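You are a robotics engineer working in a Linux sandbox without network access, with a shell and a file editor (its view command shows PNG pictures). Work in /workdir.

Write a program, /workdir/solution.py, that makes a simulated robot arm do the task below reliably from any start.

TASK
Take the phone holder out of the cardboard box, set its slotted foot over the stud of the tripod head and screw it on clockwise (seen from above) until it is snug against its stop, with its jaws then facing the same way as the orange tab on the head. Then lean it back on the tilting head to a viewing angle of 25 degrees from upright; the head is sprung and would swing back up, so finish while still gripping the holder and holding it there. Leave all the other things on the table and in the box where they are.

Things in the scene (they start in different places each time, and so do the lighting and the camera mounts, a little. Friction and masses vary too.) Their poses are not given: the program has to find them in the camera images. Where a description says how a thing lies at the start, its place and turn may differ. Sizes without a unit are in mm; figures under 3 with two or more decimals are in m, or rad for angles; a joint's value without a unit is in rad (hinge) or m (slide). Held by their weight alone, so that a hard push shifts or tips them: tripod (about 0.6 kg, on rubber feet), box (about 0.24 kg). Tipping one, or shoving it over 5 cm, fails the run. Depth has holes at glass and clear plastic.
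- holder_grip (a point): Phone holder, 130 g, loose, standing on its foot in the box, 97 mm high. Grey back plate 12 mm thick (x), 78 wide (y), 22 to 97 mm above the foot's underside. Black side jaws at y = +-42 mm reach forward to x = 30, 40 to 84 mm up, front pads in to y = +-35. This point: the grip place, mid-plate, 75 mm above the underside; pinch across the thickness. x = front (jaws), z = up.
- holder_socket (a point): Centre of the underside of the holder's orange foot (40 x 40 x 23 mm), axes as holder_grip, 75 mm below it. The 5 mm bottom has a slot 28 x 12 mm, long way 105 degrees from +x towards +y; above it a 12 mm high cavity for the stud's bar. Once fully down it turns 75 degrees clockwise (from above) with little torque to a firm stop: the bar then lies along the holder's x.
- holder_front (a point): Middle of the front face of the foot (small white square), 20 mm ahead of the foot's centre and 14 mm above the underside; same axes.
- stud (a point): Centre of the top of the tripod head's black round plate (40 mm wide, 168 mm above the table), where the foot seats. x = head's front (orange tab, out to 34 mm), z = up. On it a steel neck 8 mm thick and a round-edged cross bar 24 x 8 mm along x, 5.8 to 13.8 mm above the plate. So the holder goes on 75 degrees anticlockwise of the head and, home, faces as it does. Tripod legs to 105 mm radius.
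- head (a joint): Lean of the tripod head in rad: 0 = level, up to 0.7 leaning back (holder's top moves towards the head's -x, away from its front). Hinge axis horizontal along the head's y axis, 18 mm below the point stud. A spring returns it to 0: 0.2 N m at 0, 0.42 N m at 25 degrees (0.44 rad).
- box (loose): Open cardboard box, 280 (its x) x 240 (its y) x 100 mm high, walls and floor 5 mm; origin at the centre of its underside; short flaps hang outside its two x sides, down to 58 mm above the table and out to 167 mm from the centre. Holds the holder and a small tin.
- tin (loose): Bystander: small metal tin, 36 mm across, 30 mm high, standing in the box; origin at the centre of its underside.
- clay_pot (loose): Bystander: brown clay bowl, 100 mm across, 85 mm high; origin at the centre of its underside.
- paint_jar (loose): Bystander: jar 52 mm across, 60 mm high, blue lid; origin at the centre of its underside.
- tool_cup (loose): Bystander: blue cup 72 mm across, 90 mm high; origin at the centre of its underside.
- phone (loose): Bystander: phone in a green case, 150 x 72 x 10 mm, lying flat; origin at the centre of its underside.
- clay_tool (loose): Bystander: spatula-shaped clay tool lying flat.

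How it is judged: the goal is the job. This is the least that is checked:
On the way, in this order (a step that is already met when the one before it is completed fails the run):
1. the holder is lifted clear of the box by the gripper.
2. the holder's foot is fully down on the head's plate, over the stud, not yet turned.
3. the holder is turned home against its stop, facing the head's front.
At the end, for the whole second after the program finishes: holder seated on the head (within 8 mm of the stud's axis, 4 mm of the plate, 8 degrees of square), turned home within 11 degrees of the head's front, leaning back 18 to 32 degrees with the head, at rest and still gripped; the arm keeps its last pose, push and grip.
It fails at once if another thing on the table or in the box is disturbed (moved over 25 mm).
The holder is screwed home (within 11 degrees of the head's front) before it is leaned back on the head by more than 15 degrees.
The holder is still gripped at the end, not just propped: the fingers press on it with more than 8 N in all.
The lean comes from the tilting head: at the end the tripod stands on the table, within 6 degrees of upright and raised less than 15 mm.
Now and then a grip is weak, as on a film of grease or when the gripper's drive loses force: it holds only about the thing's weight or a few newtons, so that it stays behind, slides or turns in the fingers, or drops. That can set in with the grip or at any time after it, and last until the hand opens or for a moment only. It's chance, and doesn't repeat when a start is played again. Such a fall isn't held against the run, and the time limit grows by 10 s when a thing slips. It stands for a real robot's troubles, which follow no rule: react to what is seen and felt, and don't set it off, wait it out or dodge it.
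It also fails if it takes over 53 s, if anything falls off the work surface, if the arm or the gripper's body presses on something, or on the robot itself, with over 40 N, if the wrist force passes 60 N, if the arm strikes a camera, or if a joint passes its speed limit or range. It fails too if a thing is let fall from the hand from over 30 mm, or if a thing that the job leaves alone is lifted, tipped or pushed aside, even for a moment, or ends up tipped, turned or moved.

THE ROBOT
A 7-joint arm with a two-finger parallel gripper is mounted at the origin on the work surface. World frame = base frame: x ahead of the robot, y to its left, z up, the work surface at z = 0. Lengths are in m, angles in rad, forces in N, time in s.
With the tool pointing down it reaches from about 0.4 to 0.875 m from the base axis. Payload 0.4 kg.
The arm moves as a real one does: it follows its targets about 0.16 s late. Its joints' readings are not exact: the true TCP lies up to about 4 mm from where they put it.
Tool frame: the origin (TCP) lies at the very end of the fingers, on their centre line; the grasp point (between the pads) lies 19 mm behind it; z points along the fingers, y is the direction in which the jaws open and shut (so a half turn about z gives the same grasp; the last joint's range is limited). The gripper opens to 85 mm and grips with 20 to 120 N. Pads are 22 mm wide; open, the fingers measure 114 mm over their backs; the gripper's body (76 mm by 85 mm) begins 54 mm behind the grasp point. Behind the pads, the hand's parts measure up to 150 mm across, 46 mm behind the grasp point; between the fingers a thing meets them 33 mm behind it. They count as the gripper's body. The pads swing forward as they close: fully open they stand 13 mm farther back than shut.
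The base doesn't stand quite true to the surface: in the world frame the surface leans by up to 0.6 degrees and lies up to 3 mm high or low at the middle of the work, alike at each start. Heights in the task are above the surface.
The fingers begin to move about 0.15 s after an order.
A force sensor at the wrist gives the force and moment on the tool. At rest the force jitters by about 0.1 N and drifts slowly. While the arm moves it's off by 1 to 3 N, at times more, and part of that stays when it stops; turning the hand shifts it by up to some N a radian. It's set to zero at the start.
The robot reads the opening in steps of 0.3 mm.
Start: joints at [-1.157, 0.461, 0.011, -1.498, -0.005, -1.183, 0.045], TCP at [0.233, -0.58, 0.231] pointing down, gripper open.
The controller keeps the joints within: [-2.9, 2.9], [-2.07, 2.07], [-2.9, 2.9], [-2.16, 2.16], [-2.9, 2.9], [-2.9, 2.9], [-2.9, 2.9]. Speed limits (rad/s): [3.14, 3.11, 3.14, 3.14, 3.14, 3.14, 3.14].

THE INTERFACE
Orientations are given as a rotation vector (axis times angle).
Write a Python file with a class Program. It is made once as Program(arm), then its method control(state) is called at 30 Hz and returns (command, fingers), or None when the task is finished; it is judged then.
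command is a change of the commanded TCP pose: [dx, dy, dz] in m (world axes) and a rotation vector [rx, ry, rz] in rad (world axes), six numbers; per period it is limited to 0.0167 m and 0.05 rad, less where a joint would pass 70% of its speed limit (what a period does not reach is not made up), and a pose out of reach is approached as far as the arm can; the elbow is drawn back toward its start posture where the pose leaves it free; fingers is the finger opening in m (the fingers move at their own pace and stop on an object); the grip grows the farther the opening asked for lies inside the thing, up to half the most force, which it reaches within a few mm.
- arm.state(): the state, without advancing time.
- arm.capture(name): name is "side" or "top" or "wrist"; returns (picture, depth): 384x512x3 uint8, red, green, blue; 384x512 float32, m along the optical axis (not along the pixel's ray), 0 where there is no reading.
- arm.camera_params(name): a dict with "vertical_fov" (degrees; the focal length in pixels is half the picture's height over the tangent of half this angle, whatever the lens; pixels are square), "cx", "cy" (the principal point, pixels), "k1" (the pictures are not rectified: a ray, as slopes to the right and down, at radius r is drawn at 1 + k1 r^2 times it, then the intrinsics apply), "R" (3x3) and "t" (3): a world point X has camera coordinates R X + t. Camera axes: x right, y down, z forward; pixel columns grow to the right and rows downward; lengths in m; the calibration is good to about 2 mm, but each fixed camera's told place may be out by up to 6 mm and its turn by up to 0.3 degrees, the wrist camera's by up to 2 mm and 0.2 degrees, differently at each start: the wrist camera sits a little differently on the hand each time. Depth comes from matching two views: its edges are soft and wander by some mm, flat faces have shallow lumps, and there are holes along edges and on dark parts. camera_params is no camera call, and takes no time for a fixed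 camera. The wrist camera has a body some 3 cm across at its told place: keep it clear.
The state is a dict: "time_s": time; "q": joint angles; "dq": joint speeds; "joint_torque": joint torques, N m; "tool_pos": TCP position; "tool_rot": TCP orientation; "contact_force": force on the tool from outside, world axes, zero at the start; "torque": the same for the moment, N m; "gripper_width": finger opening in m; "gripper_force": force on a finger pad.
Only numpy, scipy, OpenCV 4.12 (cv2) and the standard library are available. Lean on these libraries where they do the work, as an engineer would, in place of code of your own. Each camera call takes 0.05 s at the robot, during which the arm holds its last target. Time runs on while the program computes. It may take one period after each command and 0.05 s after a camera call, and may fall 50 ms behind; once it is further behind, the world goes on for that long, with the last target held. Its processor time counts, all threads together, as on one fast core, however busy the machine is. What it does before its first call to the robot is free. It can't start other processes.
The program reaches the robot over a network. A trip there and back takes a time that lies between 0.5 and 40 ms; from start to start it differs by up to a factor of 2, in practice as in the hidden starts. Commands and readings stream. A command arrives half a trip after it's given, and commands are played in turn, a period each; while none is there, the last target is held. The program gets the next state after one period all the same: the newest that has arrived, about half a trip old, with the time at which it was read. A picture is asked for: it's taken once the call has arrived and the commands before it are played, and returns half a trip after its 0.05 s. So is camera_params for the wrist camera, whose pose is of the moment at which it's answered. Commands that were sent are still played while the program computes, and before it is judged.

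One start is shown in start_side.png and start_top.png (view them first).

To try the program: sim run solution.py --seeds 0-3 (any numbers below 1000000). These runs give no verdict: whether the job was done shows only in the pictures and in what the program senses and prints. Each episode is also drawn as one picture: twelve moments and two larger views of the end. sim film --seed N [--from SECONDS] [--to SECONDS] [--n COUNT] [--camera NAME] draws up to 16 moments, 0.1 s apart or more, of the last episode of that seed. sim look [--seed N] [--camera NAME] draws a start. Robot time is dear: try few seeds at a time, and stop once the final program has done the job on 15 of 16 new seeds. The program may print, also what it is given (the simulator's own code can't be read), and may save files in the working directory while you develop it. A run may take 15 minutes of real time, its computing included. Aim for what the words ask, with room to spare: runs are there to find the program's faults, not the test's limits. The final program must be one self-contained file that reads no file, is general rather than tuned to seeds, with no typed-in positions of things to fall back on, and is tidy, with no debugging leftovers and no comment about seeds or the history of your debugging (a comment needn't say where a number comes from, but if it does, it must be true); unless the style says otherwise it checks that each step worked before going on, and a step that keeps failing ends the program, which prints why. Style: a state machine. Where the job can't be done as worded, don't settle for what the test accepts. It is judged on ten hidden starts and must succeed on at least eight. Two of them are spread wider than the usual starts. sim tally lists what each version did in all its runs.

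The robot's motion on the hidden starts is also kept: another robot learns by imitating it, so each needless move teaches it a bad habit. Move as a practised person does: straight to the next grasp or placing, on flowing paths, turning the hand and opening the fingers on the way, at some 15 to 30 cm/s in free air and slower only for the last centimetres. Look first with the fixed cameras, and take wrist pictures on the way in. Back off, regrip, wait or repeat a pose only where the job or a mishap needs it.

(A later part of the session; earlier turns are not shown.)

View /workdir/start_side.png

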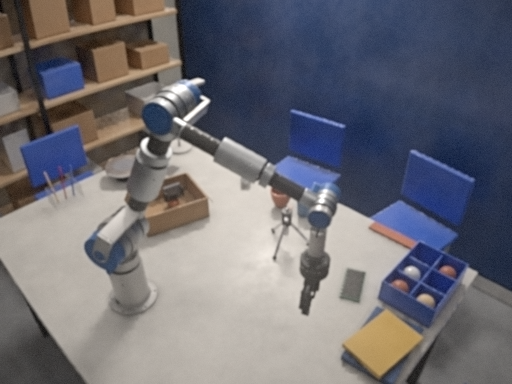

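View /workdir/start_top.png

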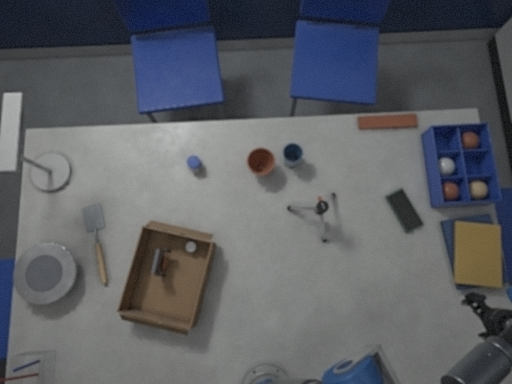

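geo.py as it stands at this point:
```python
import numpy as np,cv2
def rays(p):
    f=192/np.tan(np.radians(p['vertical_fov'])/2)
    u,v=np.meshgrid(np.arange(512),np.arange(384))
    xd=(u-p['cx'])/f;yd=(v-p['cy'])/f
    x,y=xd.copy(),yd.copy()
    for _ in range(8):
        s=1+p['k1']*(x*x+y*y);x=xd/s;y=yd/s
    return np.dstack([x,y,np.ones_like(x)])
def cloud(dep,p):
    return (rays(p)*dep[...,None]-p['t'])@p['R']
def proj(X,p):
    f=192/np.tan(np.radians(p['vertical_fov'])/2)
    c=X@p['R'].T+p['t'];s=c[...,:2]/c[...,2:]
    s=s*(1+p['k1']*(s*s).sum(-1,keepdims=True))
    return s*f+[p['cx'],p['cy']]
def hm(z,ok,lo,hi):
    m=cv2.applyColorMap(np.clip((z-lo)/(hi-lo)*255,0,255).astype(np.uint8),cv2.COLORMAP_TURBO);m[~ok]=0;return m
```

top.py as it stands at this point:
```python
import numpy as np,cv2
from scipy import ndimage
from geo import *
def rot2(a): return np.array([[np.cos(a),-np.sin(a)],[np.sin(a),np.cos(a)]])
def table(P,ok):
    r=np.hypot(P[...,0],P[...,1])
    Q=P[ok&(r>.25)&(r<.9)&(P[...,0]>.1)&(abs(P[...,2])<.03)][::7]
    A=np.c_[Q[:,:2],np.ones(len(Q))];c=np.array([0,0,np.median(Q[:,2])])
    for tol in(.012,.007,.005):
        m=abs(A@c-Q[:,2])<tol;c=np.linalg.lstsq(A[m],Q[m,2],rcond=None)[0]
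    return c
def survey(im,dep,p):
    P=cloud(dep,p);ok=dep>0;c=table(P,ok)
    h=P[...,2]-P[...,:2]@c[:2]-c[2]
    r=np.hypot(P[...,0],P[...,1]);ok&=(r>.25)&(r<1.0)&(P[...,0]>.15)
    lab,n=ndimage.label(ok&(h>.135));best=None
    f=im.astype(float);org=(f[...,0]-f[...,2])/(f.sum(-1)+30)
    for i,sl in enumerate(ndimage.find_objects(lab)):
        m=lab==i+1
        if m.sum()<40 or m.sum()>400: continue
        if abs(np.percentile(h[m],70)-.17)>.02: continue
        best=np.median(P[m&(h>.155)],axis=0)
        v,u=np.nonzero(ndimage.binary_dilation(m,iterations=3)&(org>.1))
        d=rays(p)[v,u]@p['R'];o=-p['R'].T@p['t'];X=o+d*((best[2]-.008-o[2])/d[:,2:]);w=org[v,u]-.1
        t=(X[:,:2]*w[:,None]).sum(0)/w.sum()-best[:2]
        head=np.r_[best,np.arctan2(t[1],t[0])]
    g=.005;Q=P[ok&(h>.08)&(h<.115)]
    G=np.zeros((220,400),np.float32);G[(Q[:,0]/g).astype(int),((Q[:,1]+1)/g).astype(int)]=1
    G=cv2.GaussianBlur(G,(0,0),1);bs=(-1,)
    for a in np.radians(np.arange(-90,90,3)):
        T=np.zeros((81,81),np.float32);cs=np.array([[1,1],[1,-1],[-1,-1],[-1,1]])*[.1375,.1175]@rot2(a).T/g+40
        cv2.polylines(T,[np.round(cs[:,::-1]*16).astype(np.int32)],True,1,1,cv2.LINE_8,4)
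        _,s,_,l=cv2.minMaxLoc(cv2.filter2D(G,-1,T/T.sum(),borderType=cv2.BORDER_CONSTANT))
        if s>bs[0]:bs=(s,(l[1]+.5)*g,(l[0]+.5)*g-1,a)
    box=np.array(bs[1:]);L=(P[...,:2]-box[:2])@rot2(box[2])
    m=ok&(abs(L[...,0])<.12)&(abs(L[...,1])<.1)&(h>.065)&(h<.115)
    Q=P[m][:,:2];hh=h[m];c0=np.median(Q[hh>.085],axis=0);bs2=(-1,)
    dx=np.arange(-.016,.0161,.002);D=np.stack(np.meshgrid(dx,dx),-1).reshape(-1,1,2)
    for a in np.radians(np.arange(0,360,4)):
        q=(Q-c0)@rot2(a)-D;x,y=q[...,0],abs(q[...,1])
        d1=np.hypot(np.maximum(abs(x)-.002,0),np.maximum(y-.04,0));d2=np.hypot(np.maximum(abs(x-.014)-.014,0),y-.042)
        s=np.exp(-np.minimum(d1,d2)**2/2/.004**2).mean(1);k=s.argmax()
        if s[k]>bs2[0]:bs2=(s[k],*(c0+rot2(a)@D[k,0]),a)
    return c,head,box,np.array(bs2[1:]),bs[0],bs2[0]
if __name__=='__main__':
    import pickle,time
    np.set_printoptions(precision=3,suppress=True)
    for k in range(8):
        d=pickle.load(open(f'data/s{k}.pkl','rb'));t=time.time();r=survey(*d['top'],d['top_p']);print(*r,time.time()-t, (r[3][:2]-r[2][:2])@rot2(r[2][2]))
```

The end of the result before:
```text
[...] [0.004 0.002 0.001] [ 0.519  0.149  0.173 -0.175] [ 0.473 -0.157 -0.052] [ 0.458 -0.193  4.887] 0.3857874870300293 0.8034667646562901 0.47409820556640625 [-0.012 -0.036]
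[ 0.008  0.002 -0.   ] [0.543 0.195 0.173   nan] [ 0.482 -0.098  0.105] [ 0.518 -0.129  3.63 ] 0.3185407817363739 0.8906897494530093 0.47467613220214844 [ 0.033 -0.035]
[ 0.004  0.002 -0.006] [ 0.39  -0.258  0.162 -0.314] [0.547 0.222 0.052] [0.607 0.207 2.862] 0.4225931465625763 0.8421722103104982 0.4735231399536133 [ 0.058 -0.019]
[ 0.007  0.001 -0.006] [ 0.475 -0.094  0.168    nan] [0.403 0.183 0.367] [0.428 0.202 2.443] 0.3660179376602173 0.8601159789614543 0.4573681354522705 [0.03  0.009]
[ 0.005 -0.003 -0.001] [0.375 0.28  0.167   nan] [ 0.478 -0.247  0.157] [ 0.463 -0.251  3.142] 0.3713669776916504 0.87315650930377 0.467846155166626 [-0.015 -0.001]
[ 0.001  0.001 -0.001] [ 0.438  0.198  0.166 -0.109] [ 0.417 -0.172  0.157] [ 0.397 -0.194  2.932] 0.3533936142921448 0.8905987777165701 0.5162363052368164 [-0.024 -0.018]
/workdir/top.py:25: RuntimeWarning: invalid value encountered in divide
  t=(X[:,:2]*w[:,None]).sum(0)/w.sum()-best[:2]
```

```bash
cd /workdir; sed -i 's/org>.1))/org>.04))/; s/org\[v,u\]-.1/org[v,u]-.04/' top.py; python3 top.py | cut -c1-60
python3 - <<'E'
src=open('geo.py').read()+open('top.py').read().split("if __name__")[0].replace('from geo import *','')
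open('base.txt','w').write(src)
E
cat base.txt - > probe1.py <<'E'
import pickle
from scipy.spatial.transform import Rotation as Ro
def wrap(a): return (a+np.pi)%(2*np.pi)-np.pi
class Program:
    def __init__(s,arm):
        s.arm=arm;s.log=[];s.pics=[];s.g=s.run();s.f=.085
    def control(s,st):
        s.st=st
        try: c=next(s.g)
        except StopIteration:
            pickle.dump((s.log,s.pics,s.sv),open('/workdir/data/p1_%d.pkl'%(s.sv[1][0]*1e4),'wb'));return None
        s.log.append((st,s.x.copy(),s.f))
        return c,s.f
    def go(s,x,T):
        x=np.array(x,float);x0=s.x.copy();n=int(T*30)
        for i in range(1,n+1):
            u=i/n;y=x0+(x-x0)*(3*u*u-2*u**3);d=y-s.x;s.x=y
            yield np.r_[d[:3],0,0,d[3]]
    def wait(s,T):
        for i in range(int(T*30)): yield np.zeros(6)
    def pic(s,n):
        yield from s.wait(.4)
        a=s.arm.state();im=s.arm.capture('wrist');p=s.arm.camera_params('wrist');s.pics.append((n,im,p,a,s.arm.state()))
    def run(s):
        s.sv=c,head,box,hol,_,_=survey(*s.arm.capture('top'),s.arm.camera_params('top'))
        R=Ro.from_rotvec(s.st['tool_rot']).as_matrix()
        s.x=np.r_[s.st['tool_pos'],np.arctan2(R[1,0],R[0,0])]
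        az=np.arctan2(hol[1],hol[0]);yaw=az+np.clip(wrap(hol[2]-np.pi/2-az),-2.8,2.8)
        s.f=.045
        yield from s.go([*hol[:2],.25,yaw],4);yield from s.pic('h25')
        yield from s.go([*hol[:2],.18,yaw],.7);yield from s.pic('h18')
        yield from s.go([*hol[:2],.125,yaw],.7);yield from s.pic('h12')
        yield from s.go([*hol[:2],.062,yaw],.9);yield from s.pic('h06')
        s.f=0;yield from s.wait(.8);yield from s.pic('grip')
        yield from s.go([*hol[:2],.28,yaw],1.5);yield from s.pic('up')
        y=head[3]-np.radians(15);e=np.array([np.cos(y),np.sin(y)])
        yield from s.go([*(head[:2]-.07*e),.26,y],3);yield from s.pic('t70')
        yield from s.go([*(head[:2]-.045*e),.25,y],.6);yield from s.pic('t45')
        yield from s.go([*(head[:2]),.25,y],.6);yield from s.pic('t0')
E
sim run probe1.py --seeds 0-3; ls data pics
```

```text
[ 0.004  0.007 -0.002] [ 0.549 -0.199  0.168  0.062] [ 0.557
[ 0.004 -0.002  0.002] [ 0.505 -0.138  0.17  -0.109] [0.378 
[0.004 0.002 0.001] [ 0.519  0.149  0.173 -0.18 ] [ 0.473 -0
[ 0.008  0.002 -0.   ] [ 0.543  0.195  0.173 -0.238] [ 0.482
[ 0.004  0.002 -0.006] [ 0.39  -0.258  0.162 -0.315] [0.547 
[ 0.007  0.001 -0.006] [ 0.475 -0.094  0.168 -0.384] [0.403 
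[ 0.005 -0.003 -0.001] [0.375 0.28  0.167 0.059] [ 0.478 -0.
[ 0.001  0.001 -0.001] [ 0.438  0.198  0.166 -0.105] [ 0.417
seed 0: ran (18.73 s, 0.48 s of it while the program computed)
  peaks (forces smoothed over 0.04 s; joint_speed as a share of its limit): {'wrist_N': 2.66, 'joint_speed': 0.31}
seed 1: ran (18.65 s, 0.41 s of it while the program computed)
  peaks (forces smoothed over 0.04 s; joint_speed as a share of its limit): {'wrist_N': 2.52, 'joint_speed': 0.18}
seed 2: ran (18.72 s, 0.47 s of it while the program computed)
  peaks (forces smoothed over 0.04 s; joint_speed as a share of its limit): {'wrist_N': 2.56, 'joint_speed': 0.51}
seed 3: ran (18.66 s, 0.42 s of it while the program computed)
  peaks (forces smoothed over 0.04 s; joint_speed as a share of its limit): {'wrist_N': 4.07, 'joint_speed': 0.6}
seed 0 drawn, picture: /workdir/pics/film_12_0.png
seed 1 drawn, picture: /workdir/pics/film_12_1.png
seed 2 drawn, picture: /workdir/pics/film_12_2.png
seed 3 drawn, picture: /workdir/pics/film_12_3.png
4 run
data:
p1_5050.pkl
p1_5190.pkl
p1_5431.pkl
p1_5485.pkl
s0.pkl
s1.pkl
s2.pkl
s3.pkl
s4.pkl
s5.pkl
s6.pkl
s7.pkl

pics:
a.png
b.png
film_12_0.png
film_12_1.png
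film_12_2.png
film_12_3.png
sides.png
tops.png
```

```bash
cd /workdir; cat > v2.py <<'E'
import pickle,glob
from geo import *
F=sorted(glob.glob('data/p1_*'))
log,pics,sv=pickle.load(open(F[0],'rb'))
im=[p[1][0][:,:,::-1] for p in pics]
cv2.imwrite('pics/a.png',np.vstack([np.hstack(im[i:i+3]) for i in (0,3,6)]))
im=[hm(p[1][1],p[1][1]>0,.1,.45) for p in pics]
cv2.imwrite('pics/b.png',np.vstack([np.hstack(im[i:i+3]) for i in (0,3,6)]))
E
python3 v2.py
```

View /workdir/pics/a.png

View /workdir/pics/b.png

View /workdir/pics/film_12_0.png

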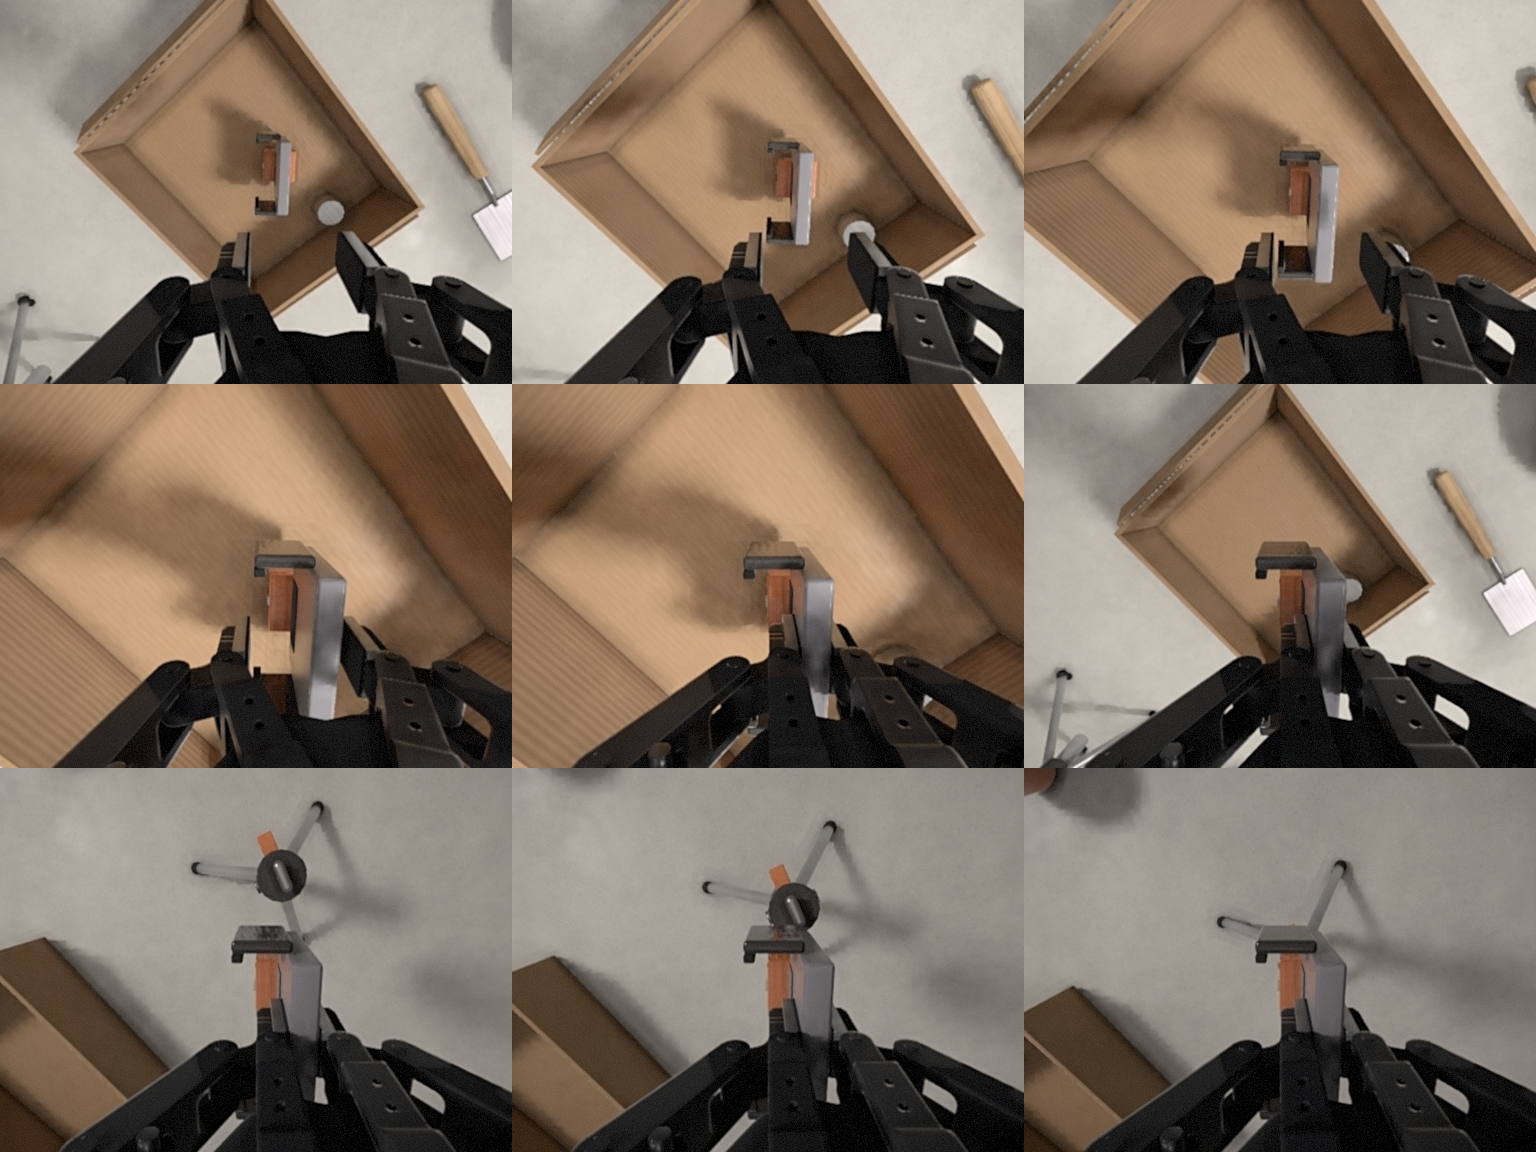

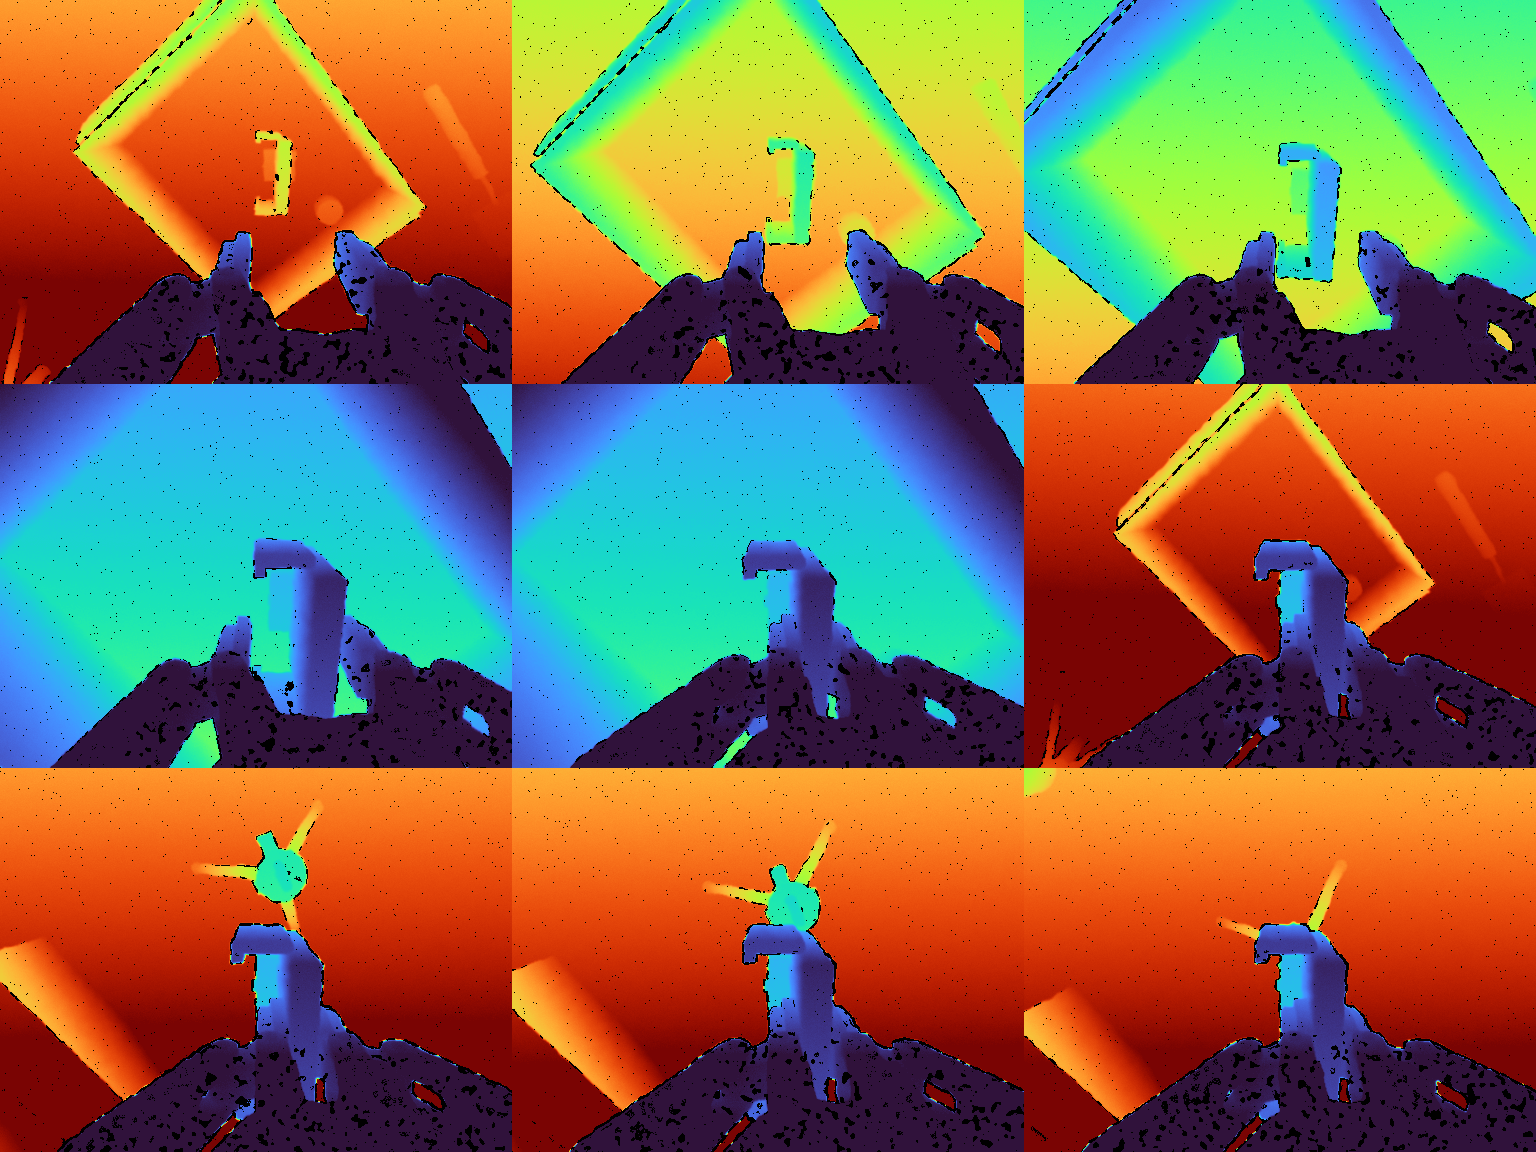

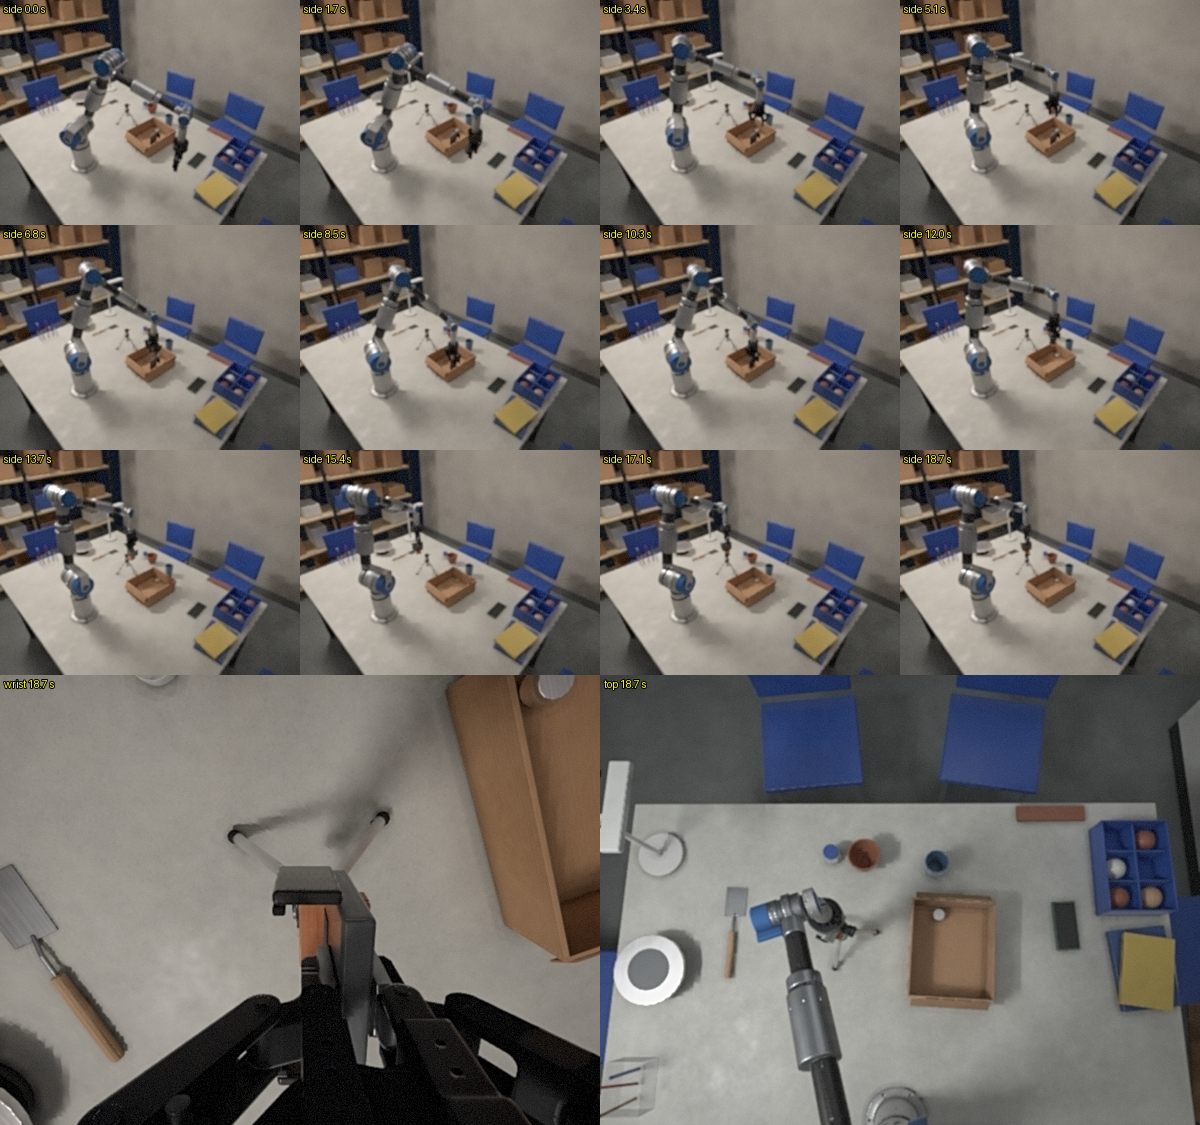

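```bash
cd /workdir; cat > v3.py <<'E'
import pickle,glob
from geo import *
from scipy.spatial.transform import Rotation as Ro
np.set_printoptions(precision=4,suppress=True,linewidth=200)
F=sorted(glob.glob('data/p1_*'));r1=[];r2=[];r3=[]
for f in F:
    log,pics,sv=pickle.load(open(f,'rb'))
    r1.append(cv2.resize(pics[6][1][0][40:170,220:350,::-1],None,fx=3,fy=3,interpolation=cv2.INTER_CUBIC))
    r2.append(cv2.resize(pics[6][1][0][140:270,215:345,::-1],None,fx=3,fy=3,interpolation=cv2.INTER_CUBIC))
    r3.append(cv2.resize(pics[1][1][0][125:255,215:345,::-1],None,fx=3,fy=3,interpolation=cv2.INTER_CUBIC))
    print(f)
    for n,im,p,a,b in pics:
        x=[l[1] for l in log if l[0]['time_s']<=a['time_s']][-1]
        R=Ro.from_rotvec(b['tool_rot']).as_matrix()
        print(n,'%.3f %.3f'%(a['time_s'],b['time_s']),(b['tool_pos']-x[:3])*1e3,'%.4f'%(np.arctan2(R[1,0],R[0,0])-x[3]),R[:2,2],b['contact_force'],b['torque'],'%.4f %.1f'%(b['gripper_width'],b['gripper_force']),b['q'].round(2))
cv2.imwrite('pics/a.png',np.vstack([np.hstack(r) for r in (r1,r2,r3)]))
for st,x,f in log[195:330:2]: print('%.3f'%st['time_s'],x[2].round(4),st['tool_pos'][2].round(4),f,st['gripper_width'],round(st['gripper_force'],1),st['contact_force'],st['torque'])
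E
python3 v3.py
```

View /workdir/pics/a.png

```text
data/p1_5050.pkl
h25 4.875 4.933 [ 0.2451 -0.6435  1.4164] 0.0011 [ 0.0012 -0.001 ] [-0.5572 -0.6669 -0.3008] [ 0.0036  0.0072 -0.0063] 0.0449 0.0 [ 0.59  0.16  0.12 -1.86 -0.02 -1.13 -1.97]
h18 6.033 6.083 [-0.3361 -0.7578  1.0831] 0.0000 [-0.0003 -0.0004] [-0.3556 -0.8026 -0.3929] [-0.0003  0.0057  0.0112] 0.0449 0.0 [ 0.65  0.25  0.05 -1.93 -0.01 -0.97 -1.98]
h12 7.183 7.242 [-0.4285 -0.8158  0.9163] -0.0000 [-0.0005 -0.0004] [-0.3084 -0.926  -0.3519] [-0.0232  0.0093  0.0079] 0.0449 0.0 [ 0.69  0.33  0.   -1.97 -0.   -0.84 -1.99]
h06 8.542 8.592 [-0.2132 -0.6278  0.9876] -0.0000 [0. 0.] [-0.264  -0.8524 -0.3405] [-0.0068 -0.0056  0.0032] 0.0449 0.0 [ 0.72  0.44 -0.03 -2.    0.02 -0.7  -2.01]
grip 9.792 9.842 [ 0.0836 -0.3944  0.393 ] -0.0001 [0. 0.] [-0.4437 -0.8467 -1.99  ] [ 0.0088 -0.0179  0.0109] 0.0112 59.4 [ 0.73  0.45 -0.05 -2.    0.03 -0.7  -2.02]
up 11.742 11.800 [-0.0777 -0.3174  0.3402] 0.0010 [-0.0008 -0.0004] [-0.6193 -0.7637 -2.3319] [-0.0002 -0.0106  0.0014] 0.0112 59.4 [ 0.76  0.17 -0.07 -1.78  0.01 -1.2  -2.01]
t70 15.200 15.250 [ 1.7508 -0.3456  0.77  ] 0.0083 [ 0.     -0.0011] [-0.4276 -0.0222 -1.755 ] [ 0.0038 -0.0201 -0.0104] 0.0112 59.2 [ 0.2   0.2  -0.44 -1.82  0.09 -1.14  0.09]
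t45 16.250 16.308 [ 0.94   -0.1488 -0.6865] 0.0086 [-0.0026 -0.0002] [-0.3415 -0.0396 -1.9476] [0.008  0.0032 0.0132] 0.0112 59.2 [ 0.08  0.23 -0.33 -1.8   0.08 -1.13  0.09]
t0 17.308 17.358 [ 0.6366 -0.0827 -0.7855] 0.0086 [-0.0026  0.0008] [-0.3018  0.1066 -1.922 ] [-0.003   0.0012  0.0008] 0.0112 59.2 [-0.02  0.3  -0.24 -1.7   0.08 -1.15  0.08]
data/p1_5190.pkl
h25 4.933 4.992 [ 0.1803 -0.1094  1.5815] 0.0004 [0.0009 0.    ] [ 1.662  -3.059  -0.1666] [-0.079  -0.0456  0.0157] 0.0449 0.0 [-0.29  0.21 -0.06 -1.8   0.01 -1.13  2.61]
h18 6.092 6.150 [ 0.2893 -0.4473  1.3748] 0.0001 [ 0.0004 -0.0003] [ 1.7549 -2.881  -0.1461] [-0.0754 -0.0672  0.0235] 0.0449 0.0 [-0.29  0.29 -0.07 -1.88  0.02 -0.97  2.6 ]
h12 7.250 7.300 [0.4721 0.03   1.1555] 0.0010 [0.0004 0.    ] [ 1.5743 -2.8582 -0.048 ] [-0.0995 -0.0589 -0.0002] 0.0449 0.0 [-0.29  0.36 -0.07 -1.93  0.03 -0.85  2.59]
h06 8.600 8.658 [ 0.1047 -0.682   0.9673] -0.0006 [ 0.0004 -0.0001] [ 1.5077 -3.0955  0.0582] [-0.1025 -0.0665  0.0312] 0.0449 0.0 [-0.29  0.47 -0.07 -1.97  0.05 -0.71  2.58]
grip 9.858 9.908 [-0.2981 -0.1244  0.1799] 0.0001 [-0.0005  0.0003] [ 1.4671 -3.2072 -1.5858] [-0.1096 -0.0405  0.0238] 0.0118 19.2 [-0.29  0.47 -0.07 -1.97  0.05 -0.71  2.58]
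up 11.808 11.867 [0.0635 0.0193 0.2272] -0.0001 [-0.0011  0.0003] [ 1.5763 -3.0185 -1.6751] [-0.0838 -0.0647  0.0262] 0.0112 63.4 [-0.27  0.19 -0.09 -1.75  0.02 -1.2   2.6 ]
t70 15.267 15.325 [-0.0528 -0.6456  0.9679] 0.0005 [ 0.0006 -0.0011] [-1.8163 -0.2594 -1.5114] [-0.0056  0.0544  0.026 ] 0.0112 63.6 [ 0.28  0.15  0.17 -1.85 -0.03 -1.15  0.89]
t45 16.325 16.375 [-0.339  -0.0686  0.9607] 0.0003 [0.0004 0.0001] [-1.8645 -0.1955 -1.5441] [0.0145 0.0607 0.0085] 0.0112 63.6 [ 0.31  0.2   0.09 -1.8  -0.02 -1.13  0.85]
t0 17.375 17.433 [ 0.6231 -2.5243  1.2061] -0.0041 [0.0008 0.0002] [-1.6835 -0.4605 -1.7133] [-0.0059  0.0451  0.0061] 0.0112 63.6 [ 0.29  0.27  0.04 -1.71 -0.01 -1.15  0.78]
data/p1_5431.pkl
h25 4.917 4.975 [-0.0043 -0.6096  1.2611] 0.0001 [-0.     -0.0006] [-0.9423  0.2167  0.0544] [ 0.0029 -0.0049 -0.0002] 0.0449 0.0 [-0.43  0.23  0.28 -1.77 -0.07 -1.15 -2.19]
h18 6.075 6.133 [-1.6296 -0.2536  0.2811] 0.0003 [-0.0028 -0.0004] [-1.019   0.3903  0.1102] [ 0.009  -0.0166  0.0009] 0.0449 0.0 [-0.33  0.32  0.16 -1.84 -0.06 -1.   -2.2 ]
h12 7.233 7.283 [-1.1593 -0.1317  0.5579] 0.0000 [-0.0017  0.0003] [-1.2857  0.2208  0.3452] [-0.0012 -0.0258  0.0056] 0.0449 0.0 [-0.27  0.4   0.09 -1.87 -0.04 -0.88 -2.22]
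h06 8.583 8.642 [-0.8581 -0.198   0.5552] -0.0001 [-0.0011  0.0002] [-0.8058  0.0127  0.0004] [ 0.0033 -0.0229  0.0027] 0.0449 0.0 [-0.22  0.5   0.03 -1.9  -0.02 -0.75 -2.24]
grip 9.842 9.900 [ 0.1249 -0.3879  0.4288] -0.0001 [ 0.0001 -0.    ] [-1.0378  0.3284 -1.5888] [ 0.0034 -0.0085  0.0163] 0.0112 60.1 [-0.2   0.51  0.   -1.89 -0.   -0.75 -2.26]
up 11.800 11.850 [-0.0357 -0.3692  0.4874] 0.0008 [-0.0005  0.0005] [-0.7879  0.2432 -1.6068] [ 0.0068 -0.0202 -0.0012] 0.0112 60.1 [-0.18  0.25 -0.02 -1.67  0.01 -1.22 -2.26]
t70 15.250 15.308 [-0.1907 -0.758   1.4609] -0.0004 [ 0.0013 -0.0007] [-0.0512  0.3478 -1.4069] [-0.006  -0.0164  0.0025] 0.0112 60.1 [ 0.57  0.28 -0.09 -1.69  0.03 -1.17  0.97]
t45 16.308 16.367 [-0.4107  0.3633  0.3789] 0.0001 [-0.001   0.0009] [ 0.0524  0.2237 -1.4234] [-0.0071 -0.009   0.0105] 0.0112 60.1 [ 0.52  0.31 -0.08 -1.67  0.03 -1.16  0.93]
t0 17.367 17.417 [-0.0411 -0.0231  0.2025] 0.0010 [-0.0009 -0.0003] [-0.0546  0.4121 -1.7498] [-0.009  -0.0118 -0.0038] 0.0112 60.1 [ 0.44  0.37 -0.07 -1.59  0.03 -1.18  0.87]
data/p1_5485.pkl
h25 4.858 4.917 [ 0.2281 -0.8056  1.4354] -0.0003 [ 0.0007 -0.0007] [0.5691 1.8607 0.0012] [ 0.0156 -0.0063  0.0338] 0.0449 0.0 [ 0.27  0.32  0.33 -1.66 -0.11 -1.18  0.52]
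h18 6.017 6.067 [-1.5713 -1.3554  0.0742] 0.0003 [-0.0025 -0.0019] [0.3854 1.6348 0.0554] [ 0.01   -0.0054  0.0233] 0.0449 0.0 [ 0.37  0.4   0.2  -1.72 -0.09 -1.04  0.5 ]
h12 7.167 7.225 [-1.1575 -1.0952  0.4105] 0.0001 [-0.0017 -0.0011] [ 0.6181  1.7056 -0.0798] [0.0189 0.0022 0.0228] 0.0449 0.0 [ 0.44  0.47  0.12 -1.75 -0.07 -0.92  0.48]
h06 8.525 8.575 [-0.765  -0.8841  0.5185] -0.0000 [-0.001  -0.0007] [0.5063 1.8218 0.0645] [0.021  0.0061 0.0311] 0.0449 0.0 [ 0.48  0.57  0.06 -1.78 -0.05 -0.8   0.46]
grip 9.775 9.833 [ 0.1302 -0.3605  0.4255] -0.0001 [0.0002 0.0001] [ 0.5491  1.9186 -1.4877] [0.0126 0.006  0.03  ] 0.0112 61.2 [ 0.51  0.57  0.03 -1.77 -0.02 -0.8   0.44]
up 11.733 11.783 [-0.0368 -0.276   0.5854] 0.0001 [-0.0003 -0.0002] [ 0.7331  1.7508 -1.805 ] [-0.0039 -0.0042  0.0317] 0.0112 61.2 [ 0.52  0.34  0.01 -1.56 -0.   -1.25  0.43]
t70 15.183 15.242 [ 1.0829 -0.3586 -0.0531] 0.0009 [-0.001   0.0004] [ 0.7321  1.3753 -1.6968] [0.0019 0.0147 0.0159] 0.0112 61.2 [-0.14  0.27 -0.22 -1.71  0.06 -1.17 -0.17]
t45 16.242 16.292 [ 0.0268 -0.4181  0.037 ] -0.0000 [-0.0012  0.0001] [ 0.5294  1.4082 -1.4446] [-0.003   0.0024  0.0202] 0.0112 61.2 [-0.18  0.31 -0.16 -1.68  0.05 -1.16 -0.16]
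t0 17.292 17.350 [ 0.1624 -0.4178 -0.1905] -0.0000 [-0.0015  0.0003] [ 0.6259  1.4005 -1.7988] [-0.0059 -0.0016  0.0402] 0.0112 61.2 [-0.23  0.39 -0.1  -1.57  0.04 -1.19 -0.14]
7.067 0.125 0.1257 0.045 0.044928 0.0 [0.8408 1.869  0.0514] [ 0.0283 -0.0132  0.0323]
7.133 0.125 0.1255 0.045 0.044928 0.0 [0.6099 2.0175 0.2877] [ 0.0141 -0.0054  0.0378]
7.258 0.124 0.125 0.045 0.044928 0.0 [ 0.5476  1.7485 -0.0102] [ 0.0144 -0.0107  0.0317]
7.325 0.1213 0.1247 0.045 0.044928 0.0 [0.4181 1.6663 0.116 ] [0.0079 0.0014 0.0203]
7.392 0.117 0.1243 0.045 0.044928 0.0 [0.4108 1.5577 0.2621] [ 0.022  -0.0145  0.0291]
7.458 0.1117 0.1229 0.045 0.044928 0.0 [0.4796 1.7187 0.6201] [0.0188 0.0078 0.0341]
7.525 0.1055 0.1203 0.045 0.044928 0.0 [0.0777 1.6638 0.2524] [0.0249 0.0027 0.0249]
7.592 0.0987 0.1166 0.045 0.044928 0.0 [0.3277 1.7583 0.1049] [ 0.0103 -0.0136  0.0363]
7.658 0.0918 0.1116 0.045 0.044928 0.0 [0.4666 1.4817 0.6802] [ 0.034  -0.0172  0.0273]
7.725 0.0849 0.1051 0.045 0.044928 0.0 [0.8279 1.6938 0.4985] [ 0.0163 -0.0081  0.0243]
7.792 0.0783 0.0979 0.045 0.044928 0.0 [0.1219 1.4079 0.6911] [ 0.0216 -0.0039  0.0306]
7.858 0.0725 0.0906 0.045 0.044928 0.0 [ 0.2269  1.9702 -0.1719] [ 0.015  -0.01    0.0379]
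7.925 0.0677 0.0837 0.045 0.044928 0.0 [0.3038 1.4296 0.3008] [ 0.0179 -0.0173  0.035 ]
7.992 0.0642 0.0774 0.045 0.044928 0.0 [0.4854 1.9897 0.6153] [ 0.0163 -0.0012  0.0318]
8.058 0.0623 0.0719 0.045 0.044928 0.0 [ 0.0636  2.6049 -0.0665] [ 0.029  -0.0072  0.0404]
8.125 0.062 0.0676 0.045 0.044928 0.0 [ 0.8649  1.8729 -0.1683] [ 0.0286 -0.02    0.0269]
8.192 0.062 0.0647 0.045 0.044928 0.0 [ 0.5723  2.223  -0.4229] [ 0.0256 -0.021   0.0323]
8.258 0.062 0.0633 0.045 0.044928 0.0 [ 0.4614  1.9051 -0.1415] [ 0.0459 -0.0062  0.0325]
8.325 0.062 0.0629 0.045 0.044928 0.0 [0.4884 1.9612 0.0824] [ 0.0251 -0.0137  0.0367]
8.392 0.062 0.0628 0.045 0.044928 0.0 [0.5461 1.7873 0.1593] [ 0.0228 -0.0152  0.0433]
8.458 0.062 0.0628 0.045 0.044928 0.0 [0.4745 1.8581 0.0989] [ 0.02   -0.0231  0.0284]
8.525 0.062 0.0627 0 0.044928 0.0 [0.4453 1.9141 0.0587] [ 0.0191 -0.022   0.0443]
8.642 0.062 0.0623 0 0.044928 0.0 [0.3795 1.8889 0.1835] [ 0.012  -0.0049  0.0078]
8.708 0.062 0.0621 0 0.044928 0.0 [0.4688 1.7841 0.0966] [ 0.0104 -0.008   0.0321]
8.775 0.062 0.0619 0 0.039168 0.0 [ 0.4623  1.9032 -0.0988] [ 0.0227 -0.0039  0.0364]
8.842 0.062 0.062 0 0.029088 0.0 [0.4832 1.7924 0.102 ] [0.0252 0.0021 0.0223]
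8.908 0.062 0.0622 0 0.019296 0.3 [0.4306 1.2814 0.1881] [-0.0861 -0.0033  0.0504]
8.975 0.062 0.0623 0 0.011232 61.2 [-0.3545  2.5393 -1.0906] [0.1141 0.1269 0.0437]
9.042 0.062 0.0622 0 0.011232 61.2 [ 0.5833  1.8548 -1.7215] [ 0.0258 -0.0134  0.0286]
9.108 0.062 0.0622 0 0.011232 61.2 [ 0.4925  1.7406 -1.5988] [0.0118 0.0061 0.0174]
9.175 0.062 0.0623 0 0.011232 61.2 [ 0.6067  1.7954 -1.4987] [0.0113 0.0031 0.0248]
9.242 0.062 0.0624 0 0.011232 61.2 [ 0.5213  1.9233 -1.509 ] [ 0.0203 -0.0008  0.0315]
9.308 0.062 0.0626 0 0.011232 61.2 [ 0.5207  1.9723 -1.5588] [0.0162 0.0053 0.0262]
9.375 0.062 0.0626 0 0.011232 61.2 [ 0.4128  1.6718 -1.4851] [ 0.0256 -0.0065  0.0335]
9.442 0.062 0.0627 0 0.011232 61.2 [ 0.3986  1.9107 -1.5288] [0.012  0.0019 0.0309]
9.508 0.062 0.0627 0 0.011232 61.2 [ 0.4874  1.8605 -1.5808] [0.0035 0.0032 0.0345]
9.575 0.062 0.0627 0 0.011232 61.2 [ 0.619   1.984  -1.4211] [ 0.0139 -0.0011  0.0198]
9.642 0.062 0.0627 0 0.011232 61.2 [ 0.5621  1.8506 -1.5284] [-0.0009  0.0062  0.0237]
9.708 0.062 0.0627 0 0.011232 61.2 [ 0.5468  1.9398 -1.4663] [ 0.0187 -0.0045  0.0313]
9.775 0.0623 0.0627 0 0.011232 61.2 [ 0.4698  1.9485 -1.4078] [0.0136 0.0076 0.0332]
9.900 0.0648 0.0628 0 0.011232 61.2 [ 0.4937  1.8498 -1.491 ] [0.0312 0.004  0.0272]
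9.967 0.0695 0.0629 0 0.011232 61.2 [ 0.4523  1.8769 -1.7377] [ 0.0029 -0.0092  0.0325]
10.033 0.0762 0.0632 0 0.011232 61.2 [ 0.6745  1.8456 -1.6266] [ 0.0272 -0.0127  0.0328]
10.100 0.0847 0.0641 0 0.011232 61.2 [ 0.9096  1.8655 -2.4148] [0.0046 0.0114 0.0387]
10.167 0.0947 0.0681 0 0.011232 61.2 [ 0.4245  1.9611 -2.0502] [0.0121 0.0168 0.0325]
10.233 0.1061 0.0757 0 0.011232 61.2 [ 0.6144  1.6796 -1.5783] [0.011  0.0042 0.0238]
10.300 0.1185 0.086 0 0.011232 61.2 [ 1.6622  1.2548 -2.0157] [0.018  0.0045 0.0405]
10.367 0.1318 0.0978 0 0.011232 61.2 [ 0.8699  1.6053 -1.3673] [ 0.0213 -0.01    0.0155]
10.433 0.1458 0.1102 0 0.011232 61.2 [ 0.6563  1.9448 -1.0595] [ 0.002  -0.0153  0.0244]
10.500 0.1601 0.1231 0 0.011232 61.2 [ 1.2028  1.8026 -2.0623] [0.0267 0.0061 0.0306]
10.567 0.1746 0.1365 0 0.011232 61.2 [ 0.6013  1.9525 -2.4876] [0.0105 0.0103 0.0367]
10.633 0.1891 0.1504 0 0.011232 61.2 [ 0.829   1.6417 -2.3745] [0.0215 0.0076 0.0314]
10.700 0.2033 0.1648 0 0.011232 61.2 [ 0.4395  1.615  -1.2592] [0.0173 0.0072 0.0467]
10.767 0.2169 0.1792 0 0.011232 61.2 [-0.0028  2.288  -1.923 ] [ 0.0144 -0.0073  0.0373]
10.833 0.2298 0.1936 0 0.011232 61.2 [-0.2026  2.8652 -1.2708] [ 0.0115 -0.0049  0.0311]
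10.900 0.2418 0.2075 0 0.011232 61.2 [ 0.6033  2.1837 -0.9916] [0.0051 0.0051 0.0315]
10.967 0.2525 0.221 0 0.011232 61.2 [ 0.6359  2.0983 -0.553 ] [0.0132 0.009  0.0311]
11.033 0.2618 0.2336 0 0.011232 61.2 [ 0.1624  1.525  -0.8345] [0.0199 0.0067 0.0318]
11.100 0.2694 0.2451 0 0.011232 61.2 [ 0.2958  1.7685 -1.1607] [0.0169 0.003  0.0351]
11.167 0.2751 0.2554 0 0.011232 61.2 [ 0.5721  1.7128 -1.1892] [-0.     -0.0035  0.0359]
11.233 0.2787 0.2642 0 0.011232 61.2 [ 0.511   2.0953 -0.9947] [ 0.0099 -0.0005  0.0274]
11.300 0.28 0.2711 0 0.011232 61.2 [ 0.3811  2.1593 -1.1336] [ 0.0165 -0.0039  0.0283]
11.367 0.28 0.276 0 0.011232 61.2 [ 0.955   2.0581 -0.81  ] [0.0105 0.0066 0.0316]
11.433 0.28 0.2787 0 0.011232 61.2 [ 0.4298  1.6408 -1.4246] [0.0128 0.0029 0.0362]
11.500 0.28 0.2798 0 0.011232 61.2 [ 0.6859  1.7134 -1.4784] [0.0147 0.01   0.0383]
11.567 0.28 0.2801 0 0.011232 61.2 [ 0.6583  1.7348 -1.6887] [0.0164 0.0053 0.0393]
11.633 0.28 0.2803 0 0.011232 61.2 [ 0.6405  1.7979 -1.6285] [0.0143 0.0089 0.0381]
11.700 0.28 0.2804 0 0.011232 61.2 [ 0.6223  1.696  -1.7093] [ 0.024  -0.0037  0.0231]
```

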